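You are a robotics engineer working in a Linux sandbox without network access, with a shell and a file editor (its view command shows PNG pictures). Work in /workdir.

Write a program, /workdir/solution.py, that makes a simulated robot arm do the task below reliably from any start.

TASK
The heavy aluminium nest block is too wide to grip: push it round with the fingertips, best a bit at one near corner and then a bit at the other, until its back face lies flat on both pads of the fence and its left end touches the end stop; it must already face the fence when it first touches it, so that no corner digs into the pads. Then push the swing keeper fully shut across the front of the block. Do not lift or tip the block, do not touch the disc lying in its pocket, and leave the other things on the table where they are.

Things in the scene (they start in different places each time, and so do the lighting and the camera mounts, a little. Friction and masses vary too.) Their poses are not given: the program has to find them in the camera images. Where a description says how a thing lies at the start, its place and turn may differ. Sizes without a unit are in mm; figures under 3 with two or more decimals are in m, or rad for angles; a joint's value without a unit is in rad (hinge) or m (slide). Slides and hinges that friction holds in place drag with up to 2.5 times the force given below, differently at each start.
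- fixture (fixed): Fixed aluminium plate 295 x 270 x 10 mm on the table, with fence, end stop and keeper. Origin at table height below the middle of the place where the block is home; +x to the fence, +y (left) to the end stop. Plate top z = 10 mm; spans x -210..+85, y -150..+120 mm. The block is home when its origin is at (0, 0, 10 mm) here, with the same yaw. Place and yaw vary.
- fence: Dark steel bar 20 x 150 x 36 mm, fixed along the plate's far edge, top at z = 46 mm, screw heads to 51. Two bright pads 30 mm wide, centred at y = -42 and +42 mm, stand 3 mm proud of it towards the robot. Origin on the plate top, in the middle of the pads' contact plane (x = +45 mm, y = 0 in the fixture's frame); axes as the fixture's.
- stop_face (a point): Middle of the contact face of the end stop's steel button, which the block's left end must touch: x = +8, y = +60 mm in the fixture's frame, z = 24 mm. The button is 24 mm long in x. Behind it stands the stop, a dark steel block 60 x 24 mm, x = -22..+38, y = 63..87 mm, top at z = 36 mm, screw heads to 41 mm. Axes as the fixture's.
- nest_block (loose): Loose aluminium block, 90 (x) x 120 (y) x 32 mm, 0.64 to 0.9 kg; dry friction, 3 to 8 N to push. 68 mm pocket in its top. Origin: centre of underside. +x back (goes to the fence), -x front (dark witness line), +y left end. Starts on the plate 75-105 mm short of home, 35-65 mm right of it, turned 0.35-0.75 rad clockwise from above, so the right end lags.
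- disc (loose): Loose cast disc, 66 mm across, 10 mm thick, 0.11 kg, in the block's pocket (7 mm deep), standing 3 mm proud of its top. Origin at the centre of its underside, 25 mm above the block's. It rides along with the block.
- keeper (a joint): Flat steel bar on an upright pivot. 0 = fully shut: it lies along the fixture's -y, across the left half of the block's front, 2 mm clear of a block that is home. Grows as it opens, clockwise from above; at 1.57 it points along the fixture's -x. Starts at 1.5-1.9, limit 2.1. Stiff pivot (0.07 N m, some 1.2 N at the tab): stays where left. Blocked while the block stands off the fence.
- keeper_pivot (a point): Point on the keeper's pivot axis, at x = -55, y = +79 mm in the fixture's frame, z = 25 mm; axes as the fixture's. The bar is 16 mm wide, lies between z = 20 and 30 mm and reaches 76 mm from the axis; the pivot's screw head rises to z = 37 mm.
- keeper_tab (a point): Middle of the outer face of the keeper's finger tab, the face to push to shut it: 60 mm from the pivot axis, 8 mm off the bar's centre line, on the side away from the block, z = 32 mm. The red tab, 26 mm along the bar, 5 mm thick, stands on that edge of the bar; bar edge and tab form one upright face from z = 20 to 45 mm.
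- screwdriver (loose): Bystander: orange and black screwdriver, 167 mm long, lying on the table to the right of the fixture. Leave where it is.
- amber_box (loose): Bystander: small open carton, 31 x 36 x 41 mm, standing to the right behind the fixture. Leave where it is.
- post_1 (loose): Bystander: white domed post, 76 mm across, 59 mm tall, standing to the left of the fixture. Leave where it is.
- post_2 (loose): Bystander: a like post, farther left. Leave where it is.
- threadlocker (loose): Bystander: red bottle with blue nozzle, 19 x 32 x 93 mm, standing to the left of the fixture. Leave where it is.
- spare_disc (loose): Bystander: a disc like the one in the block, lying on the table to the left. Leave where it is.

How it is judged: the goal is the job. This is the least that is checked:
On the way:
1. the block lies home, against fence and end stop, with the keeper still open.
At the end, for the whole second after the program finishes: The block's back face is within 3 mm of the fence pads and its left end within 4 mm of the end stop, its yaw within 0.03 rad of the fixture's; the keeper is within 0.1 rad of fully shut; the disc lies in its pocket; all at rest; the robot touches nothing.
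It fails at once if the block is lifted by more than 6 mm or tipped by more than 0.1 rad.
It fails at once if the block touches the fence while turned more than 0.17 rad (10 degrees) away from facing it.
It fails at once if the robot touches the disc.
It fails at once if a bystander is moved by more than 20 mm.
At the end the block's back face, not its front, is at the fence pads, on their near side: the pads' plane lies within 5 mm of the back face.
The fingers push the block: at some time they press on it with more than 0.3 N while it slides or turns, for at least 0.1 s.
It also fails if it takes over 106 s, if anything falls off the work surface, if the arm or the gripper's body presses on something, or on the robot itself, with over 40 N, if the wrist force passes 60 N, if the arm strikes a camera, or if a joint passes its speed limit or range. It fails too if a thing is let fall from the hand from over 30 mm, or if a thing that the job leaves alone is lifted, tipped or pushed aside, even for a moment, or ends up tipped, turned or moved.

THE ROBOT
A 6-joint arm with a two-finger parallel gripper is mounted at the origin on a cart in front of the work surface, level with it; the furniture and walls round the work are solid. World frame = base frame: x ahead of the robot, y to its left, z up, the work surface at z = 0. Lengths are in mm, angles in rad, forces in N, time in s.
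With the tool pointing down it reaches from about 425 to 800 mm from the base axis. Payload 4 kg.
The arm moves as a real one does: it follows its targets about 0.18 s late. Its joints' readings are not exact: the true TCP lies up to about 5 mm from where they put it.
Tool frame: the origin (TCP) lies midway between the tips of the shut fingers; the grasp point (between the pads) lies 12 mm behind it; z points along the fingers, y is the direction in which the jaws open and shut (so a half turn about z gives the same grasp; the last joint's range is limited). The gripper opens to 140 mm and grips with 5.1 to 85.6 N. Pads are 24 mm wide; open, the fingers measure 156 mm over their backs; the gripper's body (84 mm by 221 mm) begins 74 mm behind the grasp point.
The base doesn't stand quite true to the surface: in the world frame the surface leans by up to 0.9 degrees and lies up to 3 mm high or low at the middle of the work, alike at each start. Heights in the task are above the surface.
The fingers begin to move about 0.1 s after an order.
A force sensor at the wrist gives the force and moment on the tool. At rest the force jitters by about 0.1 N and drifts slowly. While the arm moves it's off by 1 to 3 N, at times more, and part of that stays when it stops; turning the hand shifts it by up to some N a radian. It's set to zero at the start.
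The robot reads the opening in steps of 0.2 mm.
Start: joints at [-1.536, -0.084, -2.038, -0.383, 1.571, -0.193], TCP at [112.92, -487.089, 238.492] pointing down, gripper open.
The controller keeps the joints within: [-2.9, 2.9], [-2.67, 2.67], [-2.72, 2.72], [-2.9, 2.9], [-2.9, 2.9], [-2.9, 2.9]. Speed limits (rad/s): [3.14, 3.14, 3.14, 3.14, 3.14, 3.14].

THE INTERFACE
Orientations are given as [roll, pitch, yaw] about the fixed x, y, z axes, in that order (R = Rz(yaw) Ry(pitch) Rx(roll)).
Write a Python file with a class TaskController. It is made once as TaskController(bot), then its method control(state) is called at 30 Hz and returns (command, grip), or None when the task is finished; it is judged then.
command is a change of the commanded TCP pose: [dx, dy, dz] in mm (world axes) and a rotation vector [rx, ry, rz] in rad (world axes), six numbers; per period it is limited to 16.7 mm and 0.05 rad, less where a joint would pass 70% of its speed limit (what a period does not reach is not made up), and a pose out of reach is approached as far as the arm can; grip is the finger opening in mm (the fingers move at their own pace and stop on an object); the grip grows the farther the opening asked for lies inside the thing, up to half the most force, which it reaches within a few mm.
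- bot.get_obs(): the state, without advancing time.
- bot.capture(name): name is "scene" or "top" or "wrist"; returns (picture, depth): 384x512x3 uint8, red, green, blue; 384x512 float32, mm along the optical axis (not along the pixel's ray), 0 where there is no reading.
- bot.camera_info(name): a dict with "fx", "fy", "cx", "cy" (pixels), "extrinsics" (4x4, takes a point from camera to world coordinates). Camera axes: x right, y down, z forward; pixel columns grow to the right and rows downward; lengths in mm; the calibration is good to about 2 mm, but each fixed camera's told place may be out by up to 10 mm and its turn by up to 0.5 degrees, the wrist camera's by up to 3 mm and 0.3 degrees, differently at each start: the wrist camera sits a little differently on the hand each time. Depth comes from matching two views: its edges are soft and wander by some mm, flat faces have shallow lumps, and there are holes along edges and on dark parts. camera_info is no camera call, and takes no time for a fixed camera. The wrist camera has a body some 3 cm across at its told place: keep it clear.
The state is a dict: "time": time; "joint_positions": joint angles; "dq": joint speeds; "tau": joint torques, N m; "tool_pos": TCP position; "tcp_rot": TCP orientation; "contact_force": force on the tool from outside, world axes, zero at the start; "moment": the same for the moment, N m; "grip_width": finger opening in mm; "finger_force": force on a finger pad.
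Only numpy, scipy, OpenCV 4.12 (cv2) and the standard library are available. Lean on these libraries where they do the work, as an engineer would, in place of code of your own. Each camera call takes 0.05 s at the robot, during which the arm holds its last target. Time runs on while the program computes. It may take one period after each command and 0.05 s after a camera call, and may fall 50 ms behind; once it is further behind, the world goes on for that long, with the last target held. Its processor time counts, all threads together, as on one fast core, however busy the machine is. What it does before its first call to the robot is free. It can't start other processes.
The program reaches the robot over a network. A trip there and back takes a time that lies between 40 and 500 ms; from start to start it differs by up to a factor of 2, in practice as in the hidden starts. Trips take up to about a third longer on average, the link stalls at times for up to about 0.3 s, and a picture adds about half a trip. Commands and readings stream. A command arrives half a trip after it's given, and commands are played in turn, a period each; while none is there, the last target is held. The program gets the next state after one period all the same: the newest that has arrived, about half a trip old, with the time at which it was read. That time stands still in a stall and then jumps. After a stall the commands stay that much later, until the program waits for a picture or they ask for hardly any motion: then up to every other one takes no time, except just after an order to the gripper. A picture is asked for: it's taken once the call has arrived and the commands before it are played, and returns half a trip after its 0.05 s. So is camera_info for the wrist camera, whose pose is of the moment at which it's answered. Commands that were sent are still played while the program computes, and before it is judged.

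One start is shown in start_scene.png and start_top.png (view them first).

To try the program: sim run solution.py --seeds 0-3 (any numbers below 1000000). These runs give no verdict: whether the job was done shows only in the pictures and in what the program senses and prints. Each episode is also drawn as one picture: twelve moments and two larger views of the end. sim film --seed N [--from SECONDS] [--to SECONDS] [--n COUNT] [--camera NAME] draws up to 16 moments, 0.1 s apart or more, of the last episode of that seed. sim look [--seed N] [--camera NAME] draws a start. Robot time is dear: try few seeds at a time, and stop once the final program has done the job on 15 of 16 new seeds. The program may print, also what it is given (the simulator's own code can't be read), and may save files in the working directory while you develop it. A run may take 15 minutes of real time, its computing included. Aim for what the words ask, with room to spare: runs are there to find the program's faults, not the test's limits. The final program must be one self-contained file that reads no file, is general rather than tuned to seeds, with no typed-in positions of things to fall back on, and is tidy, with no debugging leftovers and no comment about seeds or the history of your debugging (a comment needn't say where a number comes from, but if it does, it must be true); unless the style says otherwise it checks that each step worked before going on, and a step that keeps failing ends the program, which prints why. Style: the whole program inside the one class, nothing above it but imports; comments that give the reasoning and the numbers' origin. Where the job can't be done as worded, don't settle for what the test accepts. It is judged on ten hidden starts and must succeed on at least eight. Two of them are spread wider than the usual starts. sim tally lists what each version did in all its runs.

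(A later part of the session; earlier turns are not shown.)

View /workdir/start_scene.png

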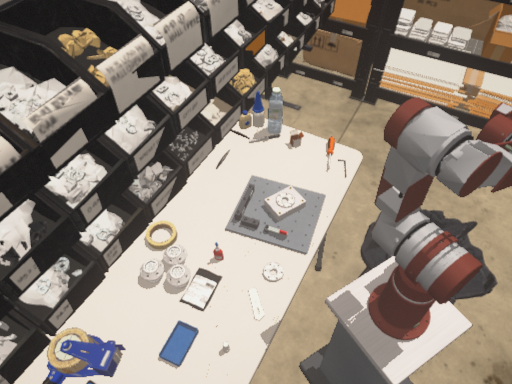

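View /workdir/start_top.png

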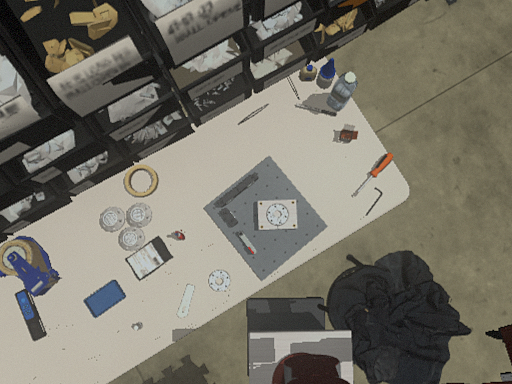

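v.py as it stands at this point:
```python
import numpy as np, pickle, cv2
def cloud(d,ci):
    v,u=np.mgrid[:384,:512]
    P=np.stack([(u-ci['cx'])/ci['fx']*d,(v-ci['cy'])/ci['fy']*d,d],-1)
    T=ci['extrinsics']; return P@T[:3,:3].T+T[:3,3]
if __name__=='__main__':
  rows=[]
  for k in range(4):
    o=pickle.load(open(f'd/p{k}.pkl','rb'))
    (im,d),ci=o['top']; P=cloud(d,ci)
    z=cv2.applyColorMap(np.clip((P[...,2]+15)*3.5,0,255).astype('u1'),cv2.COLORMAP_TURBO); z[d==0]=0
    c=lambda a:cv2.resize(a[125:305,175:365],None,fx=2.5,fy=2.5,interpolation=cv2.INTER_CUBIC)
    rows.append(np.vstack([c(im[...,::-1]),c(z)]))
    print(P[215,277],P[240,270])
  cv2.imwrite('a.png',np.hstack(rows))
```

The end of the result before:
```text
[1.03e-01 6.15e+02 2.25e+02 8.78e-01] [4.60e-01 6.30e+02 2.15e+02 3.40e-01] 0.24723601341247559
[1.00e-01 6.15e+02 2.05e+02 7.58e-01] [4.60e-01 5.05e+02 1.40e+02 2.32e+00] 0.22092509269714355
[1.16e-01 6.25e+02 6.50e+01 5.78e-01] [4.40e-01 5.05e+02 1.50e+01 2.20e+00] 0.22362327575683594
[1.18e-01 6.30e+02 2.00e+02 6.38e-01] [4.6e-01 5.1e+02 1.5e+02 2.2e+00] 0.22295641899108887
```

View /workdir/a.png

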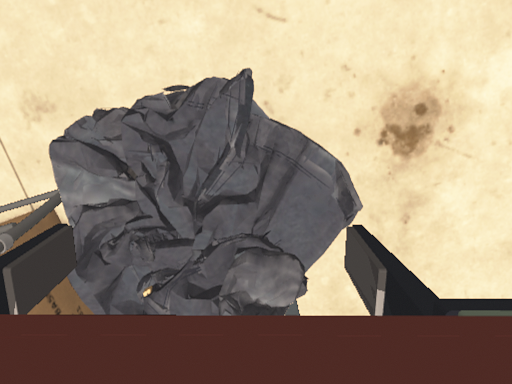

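```bash
cd /workdir; sim run probe2.py --seeds 0-2; ls d pics; cat > v2.py <<'E'
import numpy as np, pickle, cv2,sys
from v import cloud
log,sh,b=pickle.load(open(sys.argv[1],'rb'))
ims=[]
for (im,d),ci,st in sh:
    P=cloud(d,ci)
    z=cv2.applyColorMap(np.clip((P[...,2]+15)*3.5,0,255).astype('u1'),cv2.COLORMAP_TURBO); z[d==0]=0
    ims.append(np.vstack([im[...,::-1],z]))
cv2.imwrite('a.png',np.vstack([np.hstack(ims[:4]),np.hstack(ims[4:8])]))
E
python3 v2.py d/q4.pkl
```

View /workdir/a.png

```text
seed 0: ran (18.55 s, 0.27 s of it while the program computed)
  peaks (forces smoothed over 0.04 s; joint_speed as a share of its limit): {'wrist_N': 0.71, 'joint_speed': 0.19}
  printed:
    5.0667 [ 0.11 -4.78  5.84] [ 3.1389 -0.0137  0.5783] [-0.68 -0.6  -0.2 ] [-0.17  0.09 -1.78 -0.31  1.58 -0.74] 0.495
    7.2 [ 0.11 -4.75  5.85] [ 3.1389 -0.0137  0.5784] [-0.66 -0.24 -0.1 ] [-0.17  0.22 -1.95 -0.61  1.58 -0.74] 0.495
    9.3417 [ 0.13 -4.79  5.87] [ 3.1388 -0.0138  0.5783] [-0.56 -0.43 -0.03] [-0.17  0.38 -2.02 -0.84  1.58 -0.74] 0.495
    11.4833 [ 0.12 -4.76  5.85] [ 3.1389 -0.0137  0.0783] [-0.67 -0.08 -0.12] [-0.3   0.39 -2.17 -1.    1.57 -0.38] 0.495
    13.6333 [ 0.1  -4.79  5.83] [ 3.1388 -0.0137  0.0783] [-0.58 -0.09  0.08] [-0.3   0.39 -2.17 -1.    1.57 -0.38] 80.025
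    16.775 [ 0.13 -4.81  5.87] [ 3.1388 -0.0138  0.0783] [-0.68 -0.1   0.12] [-0.31  0.43 -2.38 -1.25  1.57 -0.39] 0.495
seed 1: ran (18.68 s, 0.26 s of it while the program computed)
  peaks (forces smoothed over 0.04 s; joint_speed as a share of its limit): {'wrist_N': 1.02, 'joint_speed': 0.22}
  printed:
    5.0667 [ 0.11 -4.8   5.85] [ 3.1388 -0.0138  0.8783] [-0.21  0.39  0.02] [ 0.09  0.18 -1.68 -0.3   1.58 -0.79] 0.495
    7.2333 [ 0.11 -4.78  5.89] [ 3.1388 -0.0138  0.8783] [-0.05  0.61  0.03] [ 0.09  0.3  -1.84 -0.58  1.58 -0.79] 0.495
    9.425 [ 0.11 -4.76  5.88] [ 3.1388 -0.0138  0.8784] [-0.32  0.81  0.03] [ 0.09  0.45 -1.91 -0.8   1.58 -0.79] 0.495
    11.5667 [ 0.1  -4.74  5.86] [ 3.1389 -0.0138  0.3784] [ 0.11  0.53 -0.28] [-0.04  0.45 -2.05 -0.95  1.57 -0.42] 0.495
    13.7333 [ 0.11 -4.8   5.86] [ 3.1388 -0.0138  0.3783] [0.14 0.57 0.08] [-0.04  0.45 -2.05 -0.95  1.57 -0.42] 80.025
    16.8917 [ 0.14 -4.81  5.89] [ 3.1388 -0.0138  0.3783] [0.04 0.57 0.11] [-0.06  0.48 -2.27 -1.19  1.57 -0.44] 0.495
seed 2: ran (19.36 s, 0.27 s of it while the program computed)
  peaks (forces smoothed over 0.04 s; joint_speed as a share of its limit): {'wrist_N': 0.76, 'joint_speed': 0.22}
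  printed:
    5.2333 [ 0.09 -4.8   5.86] [ 3.1388 -0.0137  0.6384] [0.13 0.21 0.09] [ 0.07  0.17 -1.69 -0.3   1.58 -0.57] 0.495
    7.475 [ 0.11 -4.8   5.88] [ 3.1388 -0.0138  0.6383] [-0.39  0.02  0.13] [ 0.07  0.29 -1.86 -0.59  1.58 -0.57] 0.495
    9.7333 [ 0.1  -4.76  5.89] [ 3.1388 -0.0138  0.6384] [-0.29 -0.07 -0.08] [ 0.07  0.44 -1.93 -0.81  1.58 -0.57] 0.495
    11.9667 [ 0.12 -4.78  5.9 ] [ 3.1388 -0.0139  0.1383] [-0.07  0.14  0.12] [-0.06  0.41 -2.12 -0.98  1.57 -0.19] 0.495
    14.175 [ 0.1  -4.79  5.88] [ 3.1389 -0.0138  0.1383] [-0.12  0.17  0.16] [-0.06  0.41 -2.12 -0.98  1.57 -0.19] 80.025
    17.475 [ 0.08 -4.76  5.85] [ 3.1388 -0.0137  0.1384] [ 0.08  0.04 -0.03] [-0.04  0.45 -2.33 -1.22  1.57 -0.18] 0.495
seed 0 drawn, picture: /workdir/pics/film_7_0.png
seed 1 drawn, picture: /workdir/pics/film_7_1.png
seed 2 drawn, picture: /workdir/pics/film_7_2.png
3 run
d:
p0.pkl
p1.pkl
p2.pkl
p3.pkl
q4.pkl
q5.pkl
q6.pkl

pics:
film_7_0.png
film_7_1.png
film_7_2.png
```

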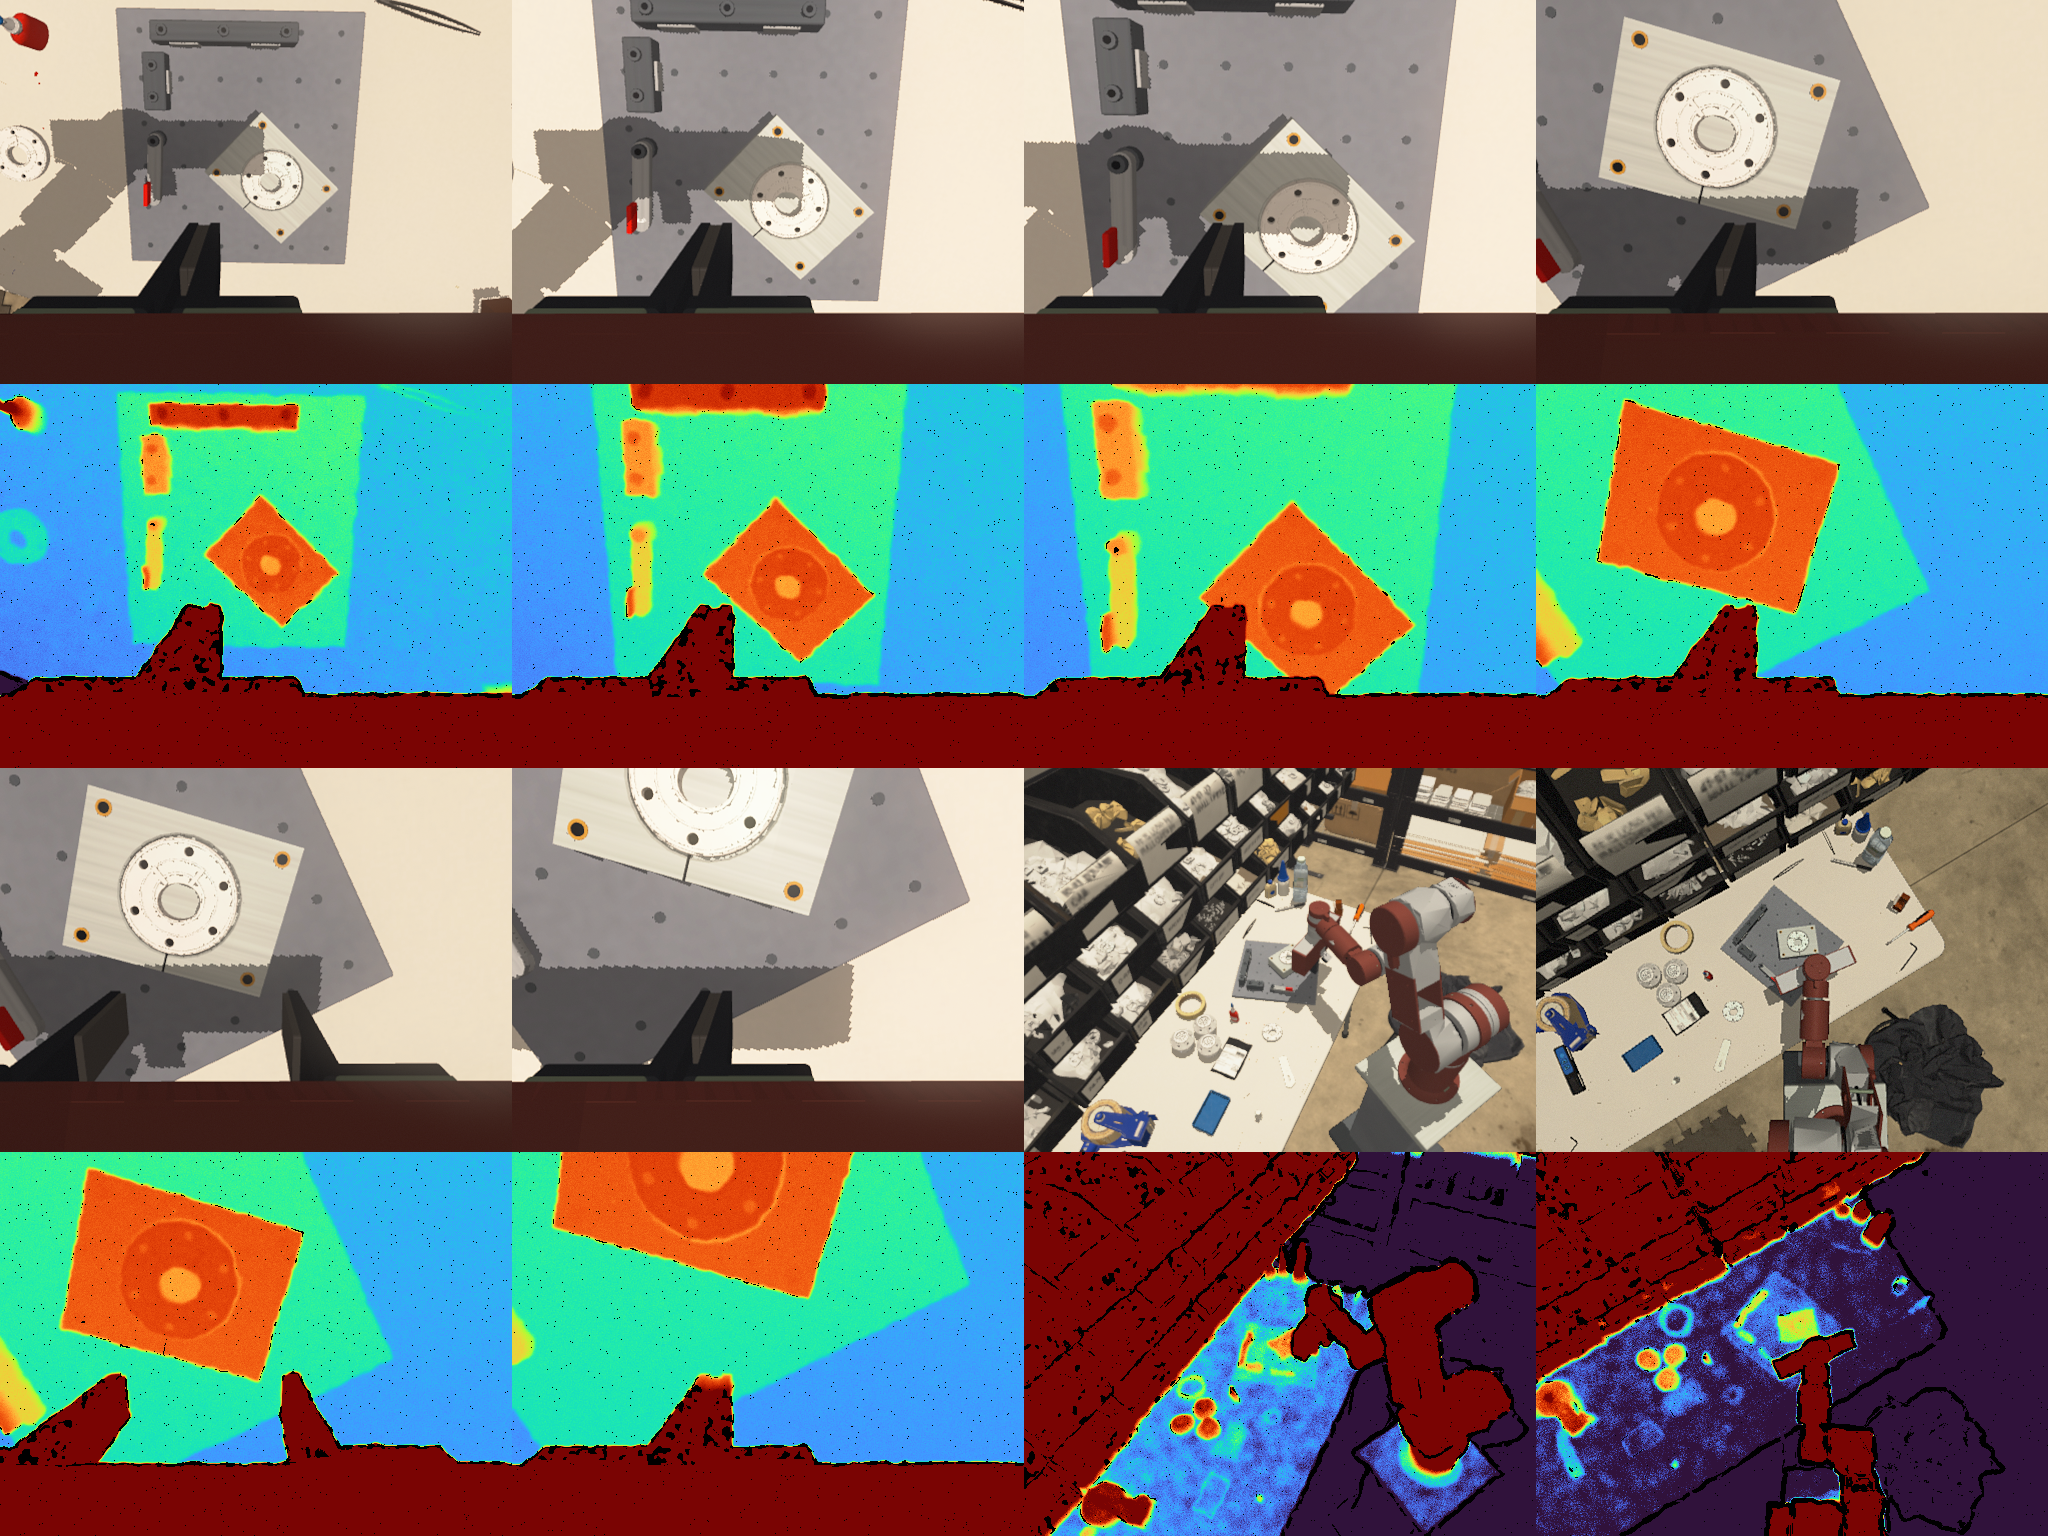

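```bash
cd /workdir; cat > an.py <<'E'
import numpy as np, pickle, cv2,sys
from v import cloud
from scipy.spatial.transform import Rotation as Ro
np.set_printoptions(suppress=True,precision=2,linewidth=160)
for f in (4,5,6):
  log,sh,b=pickle.load(open(f'd/q{f}.pkl','rb')); print(f,b)
  for (im,d),ci,st in sh[:6]:
    P=cloud(d,ci); yaw=b[3]; R=Ro.from_euler('z',yaw).as_matrix()
    F=(P-[b[1],b[2],0])@R
    m=(d>0)&(F[...,0]>-195)&(F[...,0]<35)&(F[...,1]>-135)&(F[...,1]<50)&(F[...,2]<28)
    Q=F[m]; A=np.c_[Q[:,:2]+[90,50],np.ones(len(Q))]; co=np.array([0,0,np.median(Q[:,2])])
    for t in (5,3,1.5):
        k=abs(Q[:,2]-A@co)<t; co=np.linalg.lstsq(A[k],Q[k,2],rcond=None)[0]
    H=F[...,2]-((F[...,0]+90)*co[0]+(F[...,1]+50)*co[1]+co[2])
    top=(d>0)&(abs(H-32)<2)&(F[...,0]<30)&(F[...,1]<50)
    top=cv2.morphologyEx(top.astype('u1'),cv2.MORPH_OPEN,np.ones((3,3)))>0
    r=cv2.minAreaRect(F[top][:,:2].astype('f4'))
    Rt=Ro.from_euler('xyz',st['tcp_rot']).as_matrix()
    print('plane',co*[1000,1000,1],'sd',(Q[k,2]-A[k]@co).std().round(2),'top',np.median(H[top]).round(2),np.r_[r[0],r[1],r[2]],'cam',(ci['extrinsics'][:3,3]-st['tool_pos'])@Rt, ci['extrinsics'][2,3].round())
  (im,d),ci,st=sh[0]; Rt=Ro.from_euler('xyz',st['tcp_rot']).as_matrix()
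  T=(cloud(d,ci)-st['tool_pos'])@Rt
  for z in range(-70,10,8):
    m=(d>0)&(T[...,2]>z)&(T[...,2]<z+8)&(abs(T[...,1])<50)&(abs(T[...,0])<30)
    if m.sum()>5: print(z,m.sum(),np.percentile(T[m][:,0],[2,50,98]),np.percentile(T[m][:,1],[2,50,98]))
  print('tcp px',)
  E=ci['extrinsics']; out=cv2.resize(im[200:320,130:280,::-1],None,fx=5,fy=5,interpolation=cv2.INTER_NEAREST)
  out=np.clip(out.astype(float)*2.5,0,255).astype('u1')
  for p in [(12,8,0),(12,-8,0),(12,0,0),(12,0,-24)]:
    c=(Rt@np.array(p)+st['tool_pos']-E[:3,3])@E[:3,:3]; u=c[0]/c[2]*ci['fx']+ci['cx']; v=c[1]/c[2]*ci['fy']+ci['cy']
    cv2.circle(out,(int((u-130+.5)*5),int((v-200+.5)*5)),3,(0,0,255),-1)
  cv2.imwrite(f'f{f}.png',out)
cv2.imwrite('a.png',np.hstack([cv2.imread(f'f{f}.png') for f in (4,5,6)]))
E
python3 an.py
```

View /workdir/a.png

View /workdir/pics/film_7_1.png

```text
4 (np.float32(0.10284645), np.float64(615.0), np.float64(225.0), np.float64(0.87840734641021))
plane [12.34 -8.75 11.6 ] sd 0.72 top 31.97 [-96.76 -63.07 119.37  88.27  45.72] cam [  71.7   22.8 -180.9] 448.0
plane [12.94 -8.31 11.42] sd 0.67 top 31.99 [-96.57 -63.23 119.24  89.7   45.89] cam [  71.7    22.81 -180.89] 358.0
plane [12.58 -7.99 11.32] sd 0.64 top 31.97 [-97.2  -63.22 119.85  89.95  46.14] cam [  71.69   22.82 -180.89] 288.0
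plane [13.15 -9.3  11.63] sd 0.63 top 31.97 [-96.47 -63.02 120.37  90.19  45.74] cam [  71.69   22.83 -180.9 ] 258.0
plane [13.23 -9.25 11.66] sd 0.63 top 31.97 [-96.1  -62.92 120.3   89.88  45.63] cam [  71.69   22.8  -180.89] 258.0
plane [13.43 -9.44 11.84] sd 0.62 top 31.97 [-136.73  -38.14  131.5   102.32   61.25] cam [  71.7    22.81 -180.9 ] 218.0
-70 583 [ 4.46 10.45 11.44] [-27.59  -4.67  10.97]
-62 561 [ 1.37 10.25 11.34] [-18.28  -4.37  15.77]
-54 745 [ 0.18 10.24 11.42] [-12.07  -2.24   9.39]
-46 388 [-4.88 10.49 11.42] [-15.51  -2.09   9.12]
-38 331 [-10.51  10.42  11.51] [-18.74  -2.64   8.24]
-30 246 [-7.77 10.45 11.45] [-13.27  -0.59   7.61]
-22 235 [-8.49 10.23 11.13] [-18.01  -2.33   6.86]
-14 176 [ 6.9  10.39 11.2 ] [-10.43  -2.17   6.47]
-6 62 [-20.52   8.96  10.87] [-23.53  -0.6    6.01]
2 30 [-22.66   6.05   8.15] [-23.55  -0.88   5.45]
tcp px
5 (np.float32(0.115786776), np.float64(625.0), np.float64(65.0), np.float64(0.5784073464102102))
plane [15.28 -3.27 11.89] sd 0.71 top 31.98 [ -84.06 -133.3   315.63  129.34   87.36] cam [  71.7    22.81 -180.9 ] 448.0
plane [14.65 -3.37 11.69] sd 0.67 top 31.94 [-81.05 -45.19 119.13  90.24  56.52] cam [  71.7    22.83 -180.92] 358.0
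plane [14.48 -3.1  11.51] sd 0.65 top 31.98 [-81.41 -45.71 120.29  89.8   56.52] cam [  71.7    22.8  -180.89] 288.0
plane [16.49 -4.2  12.01] sd 0.64 top 31.99 [-81.38 -45.37 120.39  89.61  57.03] cam [  71.7    22.81 -180.91] 258.0
plane [16.47 -4.29 12.05] sd 0.63 top 31.98 [-81.28 -45.2  120.09  89.84  56.57] cam [  71.7    22.81 -180.91] 258.0
plane [17.01 -4.39 12.17] sd 0.62 top 31.96 [-125.64  -20.02  123.14  102.82   61.42] cam [  71.69   22.81 -180.88] 218.0
-70 559 [ 2.36 10.19 11.01] [-10.26  -1.46  22.62]
-62 570 [-0.54 10.13 11.04] [-11.74  -1.51  25.35]
-54 774 [-0.05  9.48 11.  ] [-8.65  0.55 12.07]
-46 427 [ 2.98  9.96 10.8 ] [-10.01   1.61  11.77]
-38 355 [ 1.92 10.19 11.18] [-9.11  2.13 11.08]
-30 257 [-8.34 10.47 11.26] [-14.15   0.28  10.55]
-22 208 [-11.18  10.42  11.19] [-12.46   1.92   9.97]
-14 142 [-6.17 10.02 10.88] [-16.63   2.06   9.8 ]
-6 57 [-13.45   8.17  10.37] [-16.45   1.19   9.41]
2 30 [-15.45   6.09   8.16] [-21.05   3.8    8.79]
tcp px
6 (np.float32(0.117958635), np.float64(630.0), np.float64(200.0), np.float64(0.6384073464102102))
plane [16.1  -8.25 12.31] sd 0.71 top 31.89 [-88.89 -44.37 118.49  86.66  38.84] cam [  71.69   22.83 -180.9 ] 448.0
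plane [15.76 -8.24 11.83] sd 0.67 top 31.86 [-89.27 -44.   119.78  88.64  38.76] cam [  71.7    22.8  -180.89] 358.0
plane [16.07 -8.59 11.37] sd 0.64 top 31.89 [-89.66 -44.   119.98  88.39  39.01] cam [  71.69   22.82 -180.88] 288.0
plane [14.55 -9.23 11.56] sd 0.63 top 31.88 [-89.93 -43.81 119.03  89.54  39.13] cam [  71.7    22.81 -180.89] 258.0
plane [14.82 -9.35 11.58] sd 0.63 top 31.88 [-89.79 -43.66 119.01  89.91  38.61] cam [  71.7    22.81 -180.9 ] 258.0
plane [15.07 -9.41 11.69] sd 0.61 top 31.87 [-93.96 -39.12 120.12  78.24  39.33] cam [  71.7    22.81 -180.91] 218.0
-70 544 [ 2.58  9.81 10.74] [-32.61  -2.13  13.04]
-62 580 [ 1.09  9.94 10.77] [-12.03  -1.93  12.52]
-54 765 [-1.37  9.42 10.78] [-14.49   0.09  11.27]
-46 360 [-3.98  9.93 10.82] [-13.91   1.19  11.31]
-38 296 [-4.91  9.73 10.56] [-17.49   0.41  10.19]
-30 252 [-5.79  9.67 10.56] [-14.66   1.08   9.07]
-22 229 [-5.64  9.82 10.56] [-12.94   1.05   8.61]
-14 192 [-15.11   9.93  10.58] [-23.27   0.74   8.4 ]
-6 51 [-23.52   9.03  10.13] [-20.01  -1.64   8.35]
2 30 [-25.37   5.35   7.76] [-22.69   3.8    7.73]
tcp px
```

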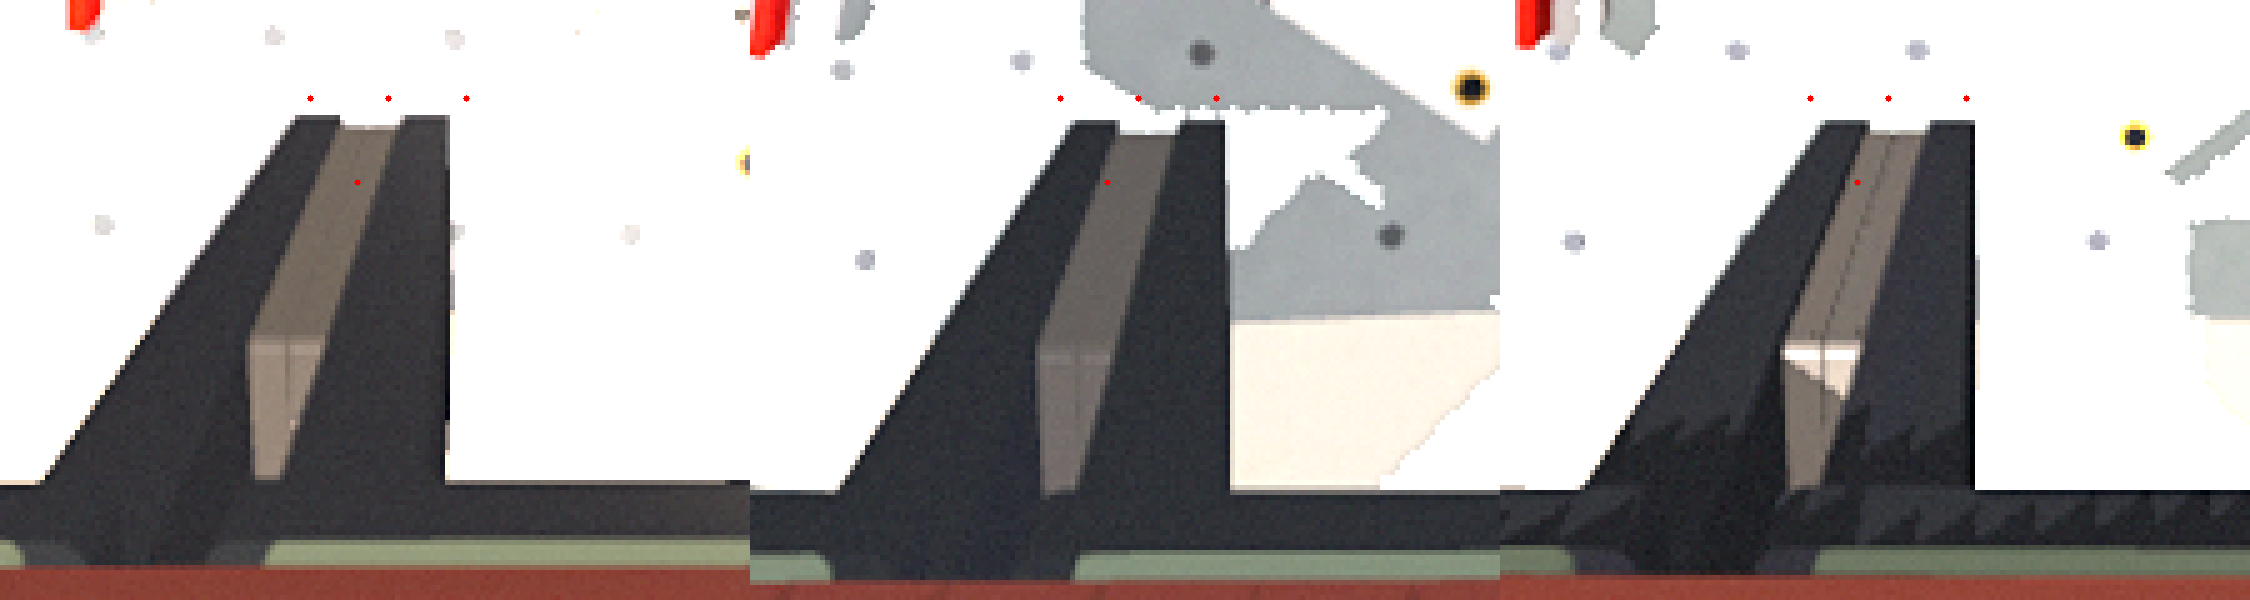

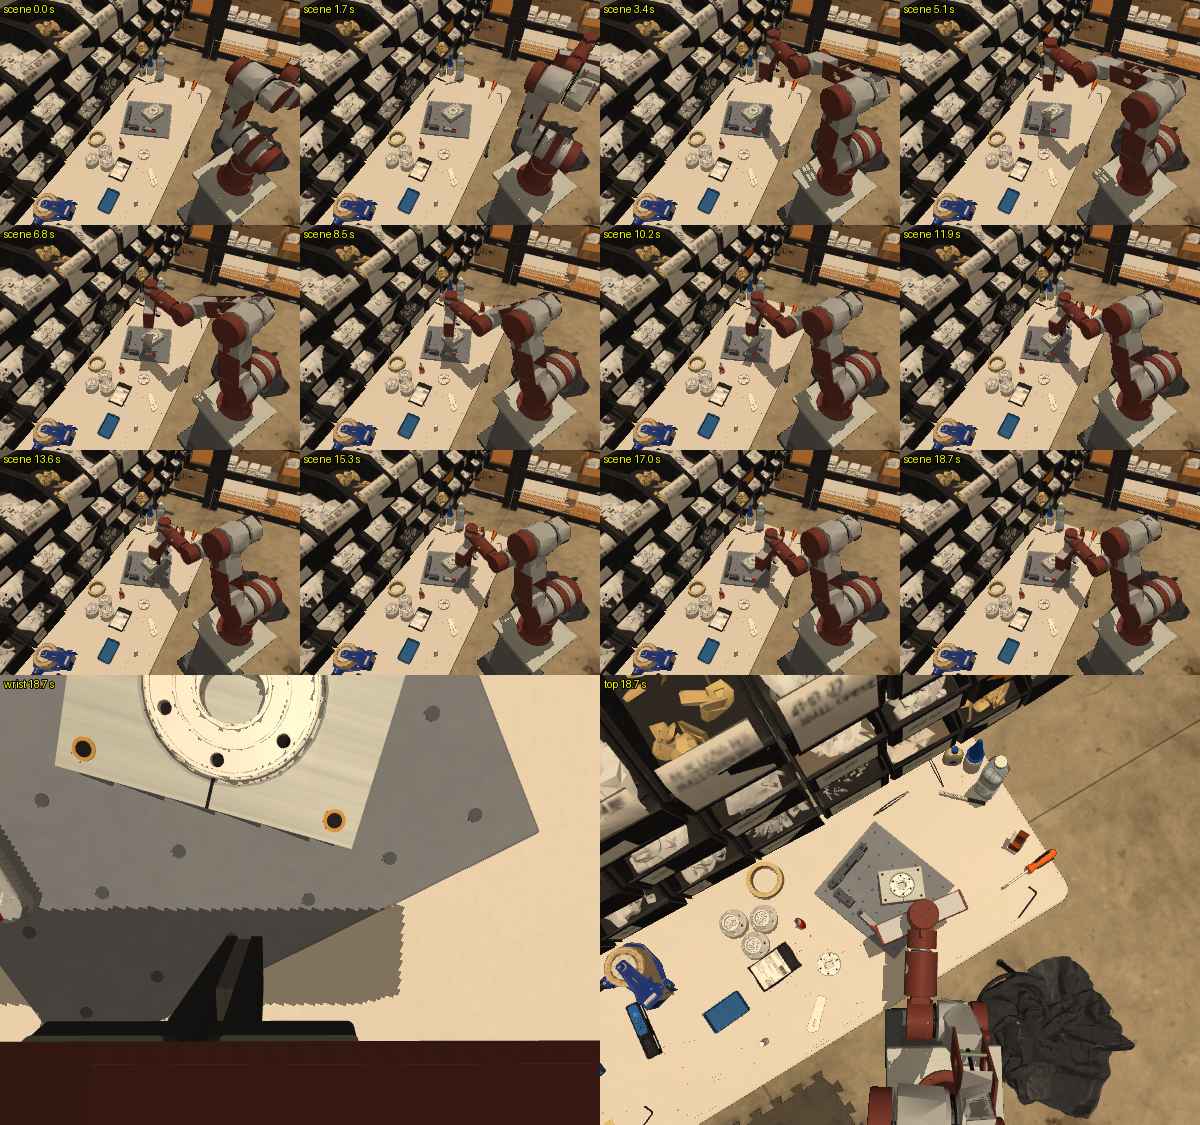

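```bash
cd /workdir; cat > core.py <<'E'
import cv2
import numpy as np
from scipy import ndimage
from scipy.optimize import least_squares
from scipy.spatial.transform import Rotation


class TaskController:
    RATE = 30
    PLATE = (-210, 85, -150, 120)
    FENCE = (48, 68, -75, 75)
    STOP = (-22, 38, 63, 87)
    BLOCK = (-45, 45, -60, 60)
    PLATE_TOP, FENCE_TOP, STOP_TOP, BLOCK_TOP = 10, 46, 36, 42
    PIVOT = np.array([-55.0, 79.0])

    # ---------------------------------------------------------------- geometry

    @staticmethod
    def rot(angle):
        c, s = np.cos(angle), np.sin(angle)
        return np.array([[c, -s], [s, c]])

    def local(self, xy, pose):
        """Points in the frame of a planar pose (x, y, yaw)."""
        return (xy - pose[:2]) @ self.rot(pose[2])

    @staticmethod
    def outside(xy, box):
        """How far points lie outside a rectangle (negative inside)."""
        x, y = xy[..., 0], xy[..., 1]
        return np.maximum(np.maximum(box[0] - x, x - box[1]), np.maximum(box[2] - y, y - box[3]))

    def to_fixture(self, points):
        return (points - self.origin) @ self.axes

    def shift_frame(self, pose):
        """Move the fixture frame by a planar pose given in that frame."""
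        self.origin = self.origin + self.axes[:, :2] @ pose[:2]
        self.axes = self.axes @ Rotation.from_euler("z", pose[2]).as_matrix()

    # ------------------------------------------------------------------ vision

    def cloud(self, name):
        """World points of a depth picture, which of them are valid, and the camera's place."""
        _, depth = self.bot.capture(name)
        info = self.bot.camera_info(name)
        # Single-pixel holes would break up the outlines.
        depth = np.where(depth > 0, depth, cv2.medianBlur(depth, 3))
        v, u = np.indices(depth.shape)
        points = np.dstack([(u - info["cx"]) / info["fx"] * depth,
                            (v - info["cy"]) / info["fy"] * depth, depth])
        pose = np.asarray(info["extrinsics"])
        return points @ pose[:3, :3].T + pose[:3, 3], depth > 0, pose[:3, 3]

    @staticmethod
    def fit_plane(points, bands):
        """z = a x + b y + c through the commonest level, refitted within narrowing bands."""
        if len(points) < 500:
            raise RuntimeError("too little of the surface is in view")
        z = points[:, 2]
        counts, levels = np.histogram(z, np.arange(z.min(), z.max() + 8, 4))
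        plane = np.array([0, 0, levels[counts.argmax()] + 2])
        basis = np.c_[points[:, :2], np.ones(len(z))]
        for band in bands:
            near = abs(z - basis @ plane) < band
            plane = np.linalg.lstsq(basis[near], z[near], rcond=None)[0]
        return plane

    def find_fixture(self):
        """Rough fixture frame: match a height model against the top camera's height map."""
        points, valid, camera = self.cloud("top")
        reach = np.hypot(points[..., 0], points[..., 1])
        points = points[valid & (reach < 1000) & (points[..., 0] > 150) & (abs(points[..., 2]) < 120)]
        table = self.fit_plane(points, (15, 10, 6, 5))
        level = points[:, :2] @ table[:2] + table[2]
        # This camera's depth is out by a percent or two; the table is known to be at z = 0.
        xy = camera[:2] + (points[:, :2] - camera[:2]) * camera[2] / (camera[2] - np.median(level))
        cell, half = 5.0, 52
        bins = np.arange(0, 1100, cell), np.arange(-1000, 1000, cell)
        total = np.histogram2d(*xy.T, bins, weights=np.clip(points[:, 2] - level, -5, 55))[0]
        heights = (total / np.maximum(np.histogram2d(*xy.T, bins)[0], 1)).astype("f4")
        grid = np.dstack(np.mgrid[-half:half + 1, -half:half + 1]) * cell
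        best = (np.inf,)
        for yaw in np.arange(-np.pi, np.pi, 0.06):
            q = grid @ self.rot(yaw)
            model = np.zeros(q.shape[:2], "f4")
            for box, top in ((self.PLATE, self.PLATE_TOP), (self.FENCE, self.FENCE_TOP),
                             (self.STOP, self.STOP_TOP)):
                model[self.outside(q, box) <= 0] = top
            # The block covers the middle of its start range; the ring round that is left out.
            ring = np.linalg.norm(q - (-90, -50), axis=2)
            model[ring < 30] = self.BLOCK_TOP
            mask = ((self.outside(q, self.PLATE) < 20) & ((ring < 30) | (ring > 100))).astype("f4")
            model *= mask
            error = 1 + (cv2.matchTemplate(heights ** 2, mask, cv2.TM_CCORR)
                         - 2 * cv2.matchTemplate(heights, model, cv2.TM_CCORR)) / (model ** 2).sum()
            i, j = np.unravel_index(error.argmin(), error.shape)
            best = min(best, (error[i, j], bins[0][i + half], bins[1][j + half], yaw))
        error, x, y, yaw = best
        if error > 0.45:
            raise RuntimeError("the top camera shows no fixture")
        self.origin = np.array([x + cell / 2, y + cell / 2, 0])
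        self.axes = Rotation.from_euler("z", yaw).as_matrix()
        return error

    def level_frame(self, view):
        """Lay the fixture frame's z = 10 plane on the plate top as the wrist camera sees it."""
        points = self.to_fixture(view[0][view[1]])[::5]
        points = points[(self.outside(points, self.PLATE) < -20) & (points[:, 2] < 25)]
        a, b, c = self.fit_plane(points, (5, 3, 1.5))
        self.origin = self.origin + self.axes[:, 2] * (c - self.PLATE_TOP)
        self.axes = self.axes @ Rotation.from_rotvec([b, -a, 0]).as_matrix()

    def outline(self, view, low, high):
        """Outline of the steps from level low to level high in a wrist picture.

        It is taken at half height. Where the camera sees the step's side, the point there is on
        the outline; where the side is hidden, the same ray grazes the top edge. Both are returned.
        """
        points, valid, camera = self.to_fixture(view[0]), view[1], self.to_fixture(view[2])
        z, middle = points[..., 2], (low + high) / 2
        # Near a true step both levels are in sight and nothing else, such as a finger.
        window = np.ones((11, 11), "u1")
        top = cv2.dilate(np.where(valid, z, -99).astype("f4"), window)
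        foot = cv2.erode(np.where(valid, z, 999).astype("f4"), window)
        clean = valid & (top < high + 5) & (foot > low - 5) & (top - foot > 0.5 * (high - low))
        found = []
        for a, b in ((np.s_[:-1], np.s_[1:]), (np.s_[:, :-1], np.s_[:, 1:])):
            cross = clean[a] & clean[b] & ((z[a] > middle) != (z[b] > middle))
            p, q = points[a][cross], points[b][cross]
            found.append(p + (q - p) * ((middle - p[:, 2]) / (q[:, 2] - p[:, 2]))[:, None])
        side = np.vstack(found)
        edge = camera + (side - camera) * (camera[2] - high) / (camera[2] - middle)
        return np.stack([side[:, :2], edge[:, :2]])

    def fit_box(self, outline, box, pose, gates, what):
        """Pose of a rectangle from outline points, taken within narrowing gates round it."""
        def miss(p, points):
            return self.outside(self.local(points, p), box).min(axis=0)

        for gate in gates:
            near = outline[:, abs(miss(pose, outline)) < gate]
            if near.shape[1] < 60:
                raise RuntimeError(f"the {what} is not in view")
            fit = least_squares(miss, pose, args=(near,), loss="soft_l1", x_scale=(1, 1, 0.01))
            pose = fit.x
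        # Points on sides that run both ways are needed, or the pose could slide along a side.
        if (abs(fit.jac[:, :2]) > 0.3).sum(axis=0).min() < 20 or np.median(abs(fit.fun)) > 1.5:
            raise RuntimeError(f"the {what}'s outline does not fit")
        self.dbg = (near.shape[1], np.median(abs(fit.fun)), np.median(fit.fun))
        return pose

    def fit_fixture(self, view):
        self.level_frame(view)
        outline = self.outline(view, 0, self.PLATE_TOP)
        self.shift_frame(self.fit_box(outline, self.PLATE, np.zeros(3), (30, 10, 4), "plate"))

    def guess_block(self, view):
        """Rough block pose from the largest patch at the height of its top."""
        points = self.to_fixture(view[0])
        mask = (view[1] & (abs(points[..., 2] - self.BLOCK_TOP - 1) < 5)
                & (self.outside(points, self.PLATE) < 15) & (points[..., 0] < self.FENCE[0] - 5))
        labels, count = ndimage.label(ndimage.binary_opening(mask, iterations=2))
        if not count:
            raise RuntimeError("there is no block on the plate")
        patch = points[labels == 1 + np.bincount(labels.ravel())[1:].argmax()]
        centre, size, angle = cv2.minAreaRect(patch[:, :2].astype("f4"))
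        yaw = np.radians(angle) + (np.pi / 2 if size[0] > size[1] else 0)
        # The outline repeats every half turn; the block starts less than a quarter turn out.
        return np.array([*centre, (yaw + np.pi / 2) % np.pi - np.pi / 2])

    def fit_block(self, view, guess):
        outline = self.outline(view, self.PLATE_TOP, self.BLOCK_TOP)
        others = np.minimum(self.outside(outline[0], self.FENCE), self.outside(outline[0], self.STOP))
        keeper = np.linalg.norm(outline[0] - self.PIVOT, axis=1)
        return self.fit_box(outline[:, (others > 7) & (keeper > 16)], self.BLOCK, guess, (20, 6, 2.5), "block")

    def keeper_angle(self, view):
        """The angle at which a model of the bar covers most points at the height of bar and tab."""
        points = self.to_fixture(view[0][view[1]])
        arm = points[:, :2] - self.PIVOT
        radius = np.linalg.norm(arm, axis=1)
        # Bar top at z = 30; the inner 42 mm are free of the tab, the rest shows beside it.
        arm = arm[(abs(points[:, 2] - 29) < 4) & (radius > 20) & (radius < 74)]
        angles = np.arange(-0.15, 2.2, 0.01)
        along = arm @ np.array([-np.sin(angles), -np.cos(angles)])
        across = arm @ np.array([-np.cos(angles), np.sin(angles)])
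        cover = ((along > 0) & (abs(across) < 8)).sum(axis=0)
        if cover.max() < 100:
            raise RuntimeError("the keeper is not in view")
        return angles[cover > 0.9 * cover.max()].mean()
E
cat > t1.py <<'E'
import pickle,numpy as np,cv2,time
from core import *
np.set_printoptions(suppress=True,precision=3,linewidth=160)
class B:
    def capture(s,n): return s.f[0]
    def camera_info(s,n): return s.f[1]
def draw(c,f,blk,th,S=2):
    im=cv2.resize(f[0][0][...,::-1],None,fx=S,fy=S,interpolation=cv2.INTER_CUBIC); ci=f[1];E=ci['extrinsics']
    def poly(box,z,pose=np.zeros(3)):
        q=np.array([[box[0],box[2]],[box[1],box[2]],[box[1],box[3]],[box[0],box[3]]])@c.rot(pose[2]).T+pose[:2]
        w=np.c_[q,[z]*4]@c.axes.T+c.origin; k=(w-E[:3,3])@E[:3,:3]
        uv=np.c_[k[:,0]/k[:,2]*ci['fx']+ci['cx'],k[:,1]/k[:,2]*ci['fy']+ci['cy']]
        cv2.polylines(im,[(((uv+.5)*S-.5)*16).astype('i4')],True,(0,255,0),1,cv2.LINE_AA,4)
    poly(c.PLATE,10);poly(c.FENCE,46);poly(c.STOP,36);poly(c.BLOCK,42,blk)
    if th is not None: poly((-8,8,-76,0),30,np.r_[c.PIVOT,-th])
    return im
if __name__=='__main__':
  c=TaskController(); c.bot=B(); ims=[]
  for q,p in ((4,0),(5,2),(6,3)):
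    o=pickle.load(open(f'd/p{p}.pkl','rb')); c.bot.f=o['top']; t=time.time(); print(c.find_fixture(),c.origin,time.time()-t)
    log,sh,b=pickle.load(open(f'd/q{q}.pkl','rb'))
    for i,f in enumerate(sh[:6]):
        c.bot.f=f; t=time.time(); v=c.cloud('wrist'); th=None
        if i==0: c.fit_fixture(v); print(c.origin,c.axes[:,0],c.dbg); blk=c.guess_block(v); print(blk)
        if i<3:
            th=c.keeper_angle(v)
            print('   plate',c.fit_box(c.outline(v,0,10),c.PLATE,np.zeros(3),(10,4),'') if i==0 else '','fence',c.fit_box(c.outline(v,10,46),c.FENCE,np.zeros(3),(6,4),'') if i==0 else '')
        blk=c.fit_block(v,blk+(i>0)*np.array([6,-6,.12])); print(i,blk,np.array(c.dbg),th,round(time.time()-t,3))
        if i in(0,2): ims.append(draw(c,f,blk,th))
  cv2.imwrite('a.png',np.vstack([np.hstack([a[:620] for a in ims[i:i+2]]) for i in (0,2,4)]))
E
python3 t1.py
```

View /workdir/a.png

```text
0.14014095 [612.5 227.5   0. ] 0.25979089736938477
[625.242 217.609   2.47 ] [0.652 0.759 0.014] (1127, np.float64(0.7538664029900985), np.float64(-0.5533104792220627))
[-96.312 -52.618  -0.747]
   plate [-0.  0.  0.] fence [-1.215  0.068 -0.002]
0 [-95.659 -52.426  -0.758] [503.      0.429   0.061] 1.6050000000000013 0.068
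   plate  fence 
1 [-95.946 -52.582  -0.755] [650.      0.34    0.061] 1.6000000000000014 0.028
   plate  fence 
2 [-96.373 -52.481  -0.755] [628.      0.351   0.019] 1.5900000000000014 0.025
3 [-95.619 -52.733  -0.758] [874.      0.282   0.185] None 0.014
4 [-95.535 -52.699  -0.759] [905.      0.295   0.217] None 0.012
5 [-96.262 -52.987  -0.756] [593.      0.172   0.024] None 0.011
0.13207597 [627.5  62.5   0. ] 0.24473237991333008
[626.091  61.333   3.135] [0.809 0.588 0.016] (1172, np.float64(0.7395670802306853), np.float64(-0.5010968604515469))
[-80.917 -37.58   -0.641]
   plate [ 0. -0. -0.] fence [-1.285 -0.134 -0.002]
0 [-80.259 -37.339  -0.632] [511.      0.51    0.158] 1.8200000000000018 0.059
   plate  fence 
1 [-80.836 -37.734  -0.63 ] [610.      0.349   0.085] 1.7950000000000017 0.026
   plate  fence 
2 [-81.426 -37.976  -0.631] [692.      0.323  -0.009] 1.795000000000002 0.025
3 [-81.872 -38.024  -0.626] [856.      0.297   0.173] None 0.013
4 [-81.772 -37.95   -0.63 ] [858.      0.277   0.162] None 0.012
5 [-82.61  -38.305  -0.63 ] [531.      0.278   0.127] None 0.011
0.14541596 [627.5 202.5   0. ] 0.2587761878967285
[629.262 198.398   3.368] [0.798 0.602 0.016] (1171, np.float64(0.9319428551668238), np.float64(-0.9200312102236694))
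[-87.485 -43.384  -0.906]
   plate [ 0. -0. -0.] fence [-1.077 -0.255 -0.002]
0 [-86.525 -42.849  -0.897] [506.      0.503  -0.333] 1.6600000000000017 0.066
   plate  fence 
1 [-86.837 -42.52   -0.9  ] [590.      0.372  -0.145] 1.6450000000000016 0.023
   plate  fence 
2 [-87.541 -42.498  -0.902] [615.      0.418  -0.32 ] 1.6400000000000017 0.027
3 [-88.205 -43.191  -0.9  ] [852.      0.459  -0.445] None 0.013
4 [-88.121 -43.095  -0.903] [921.      0.359  -0.339] None 0.011
5 [-88.586 -42.943  -0.9  ] [576.      0.2    -0.041] None 0.013
```

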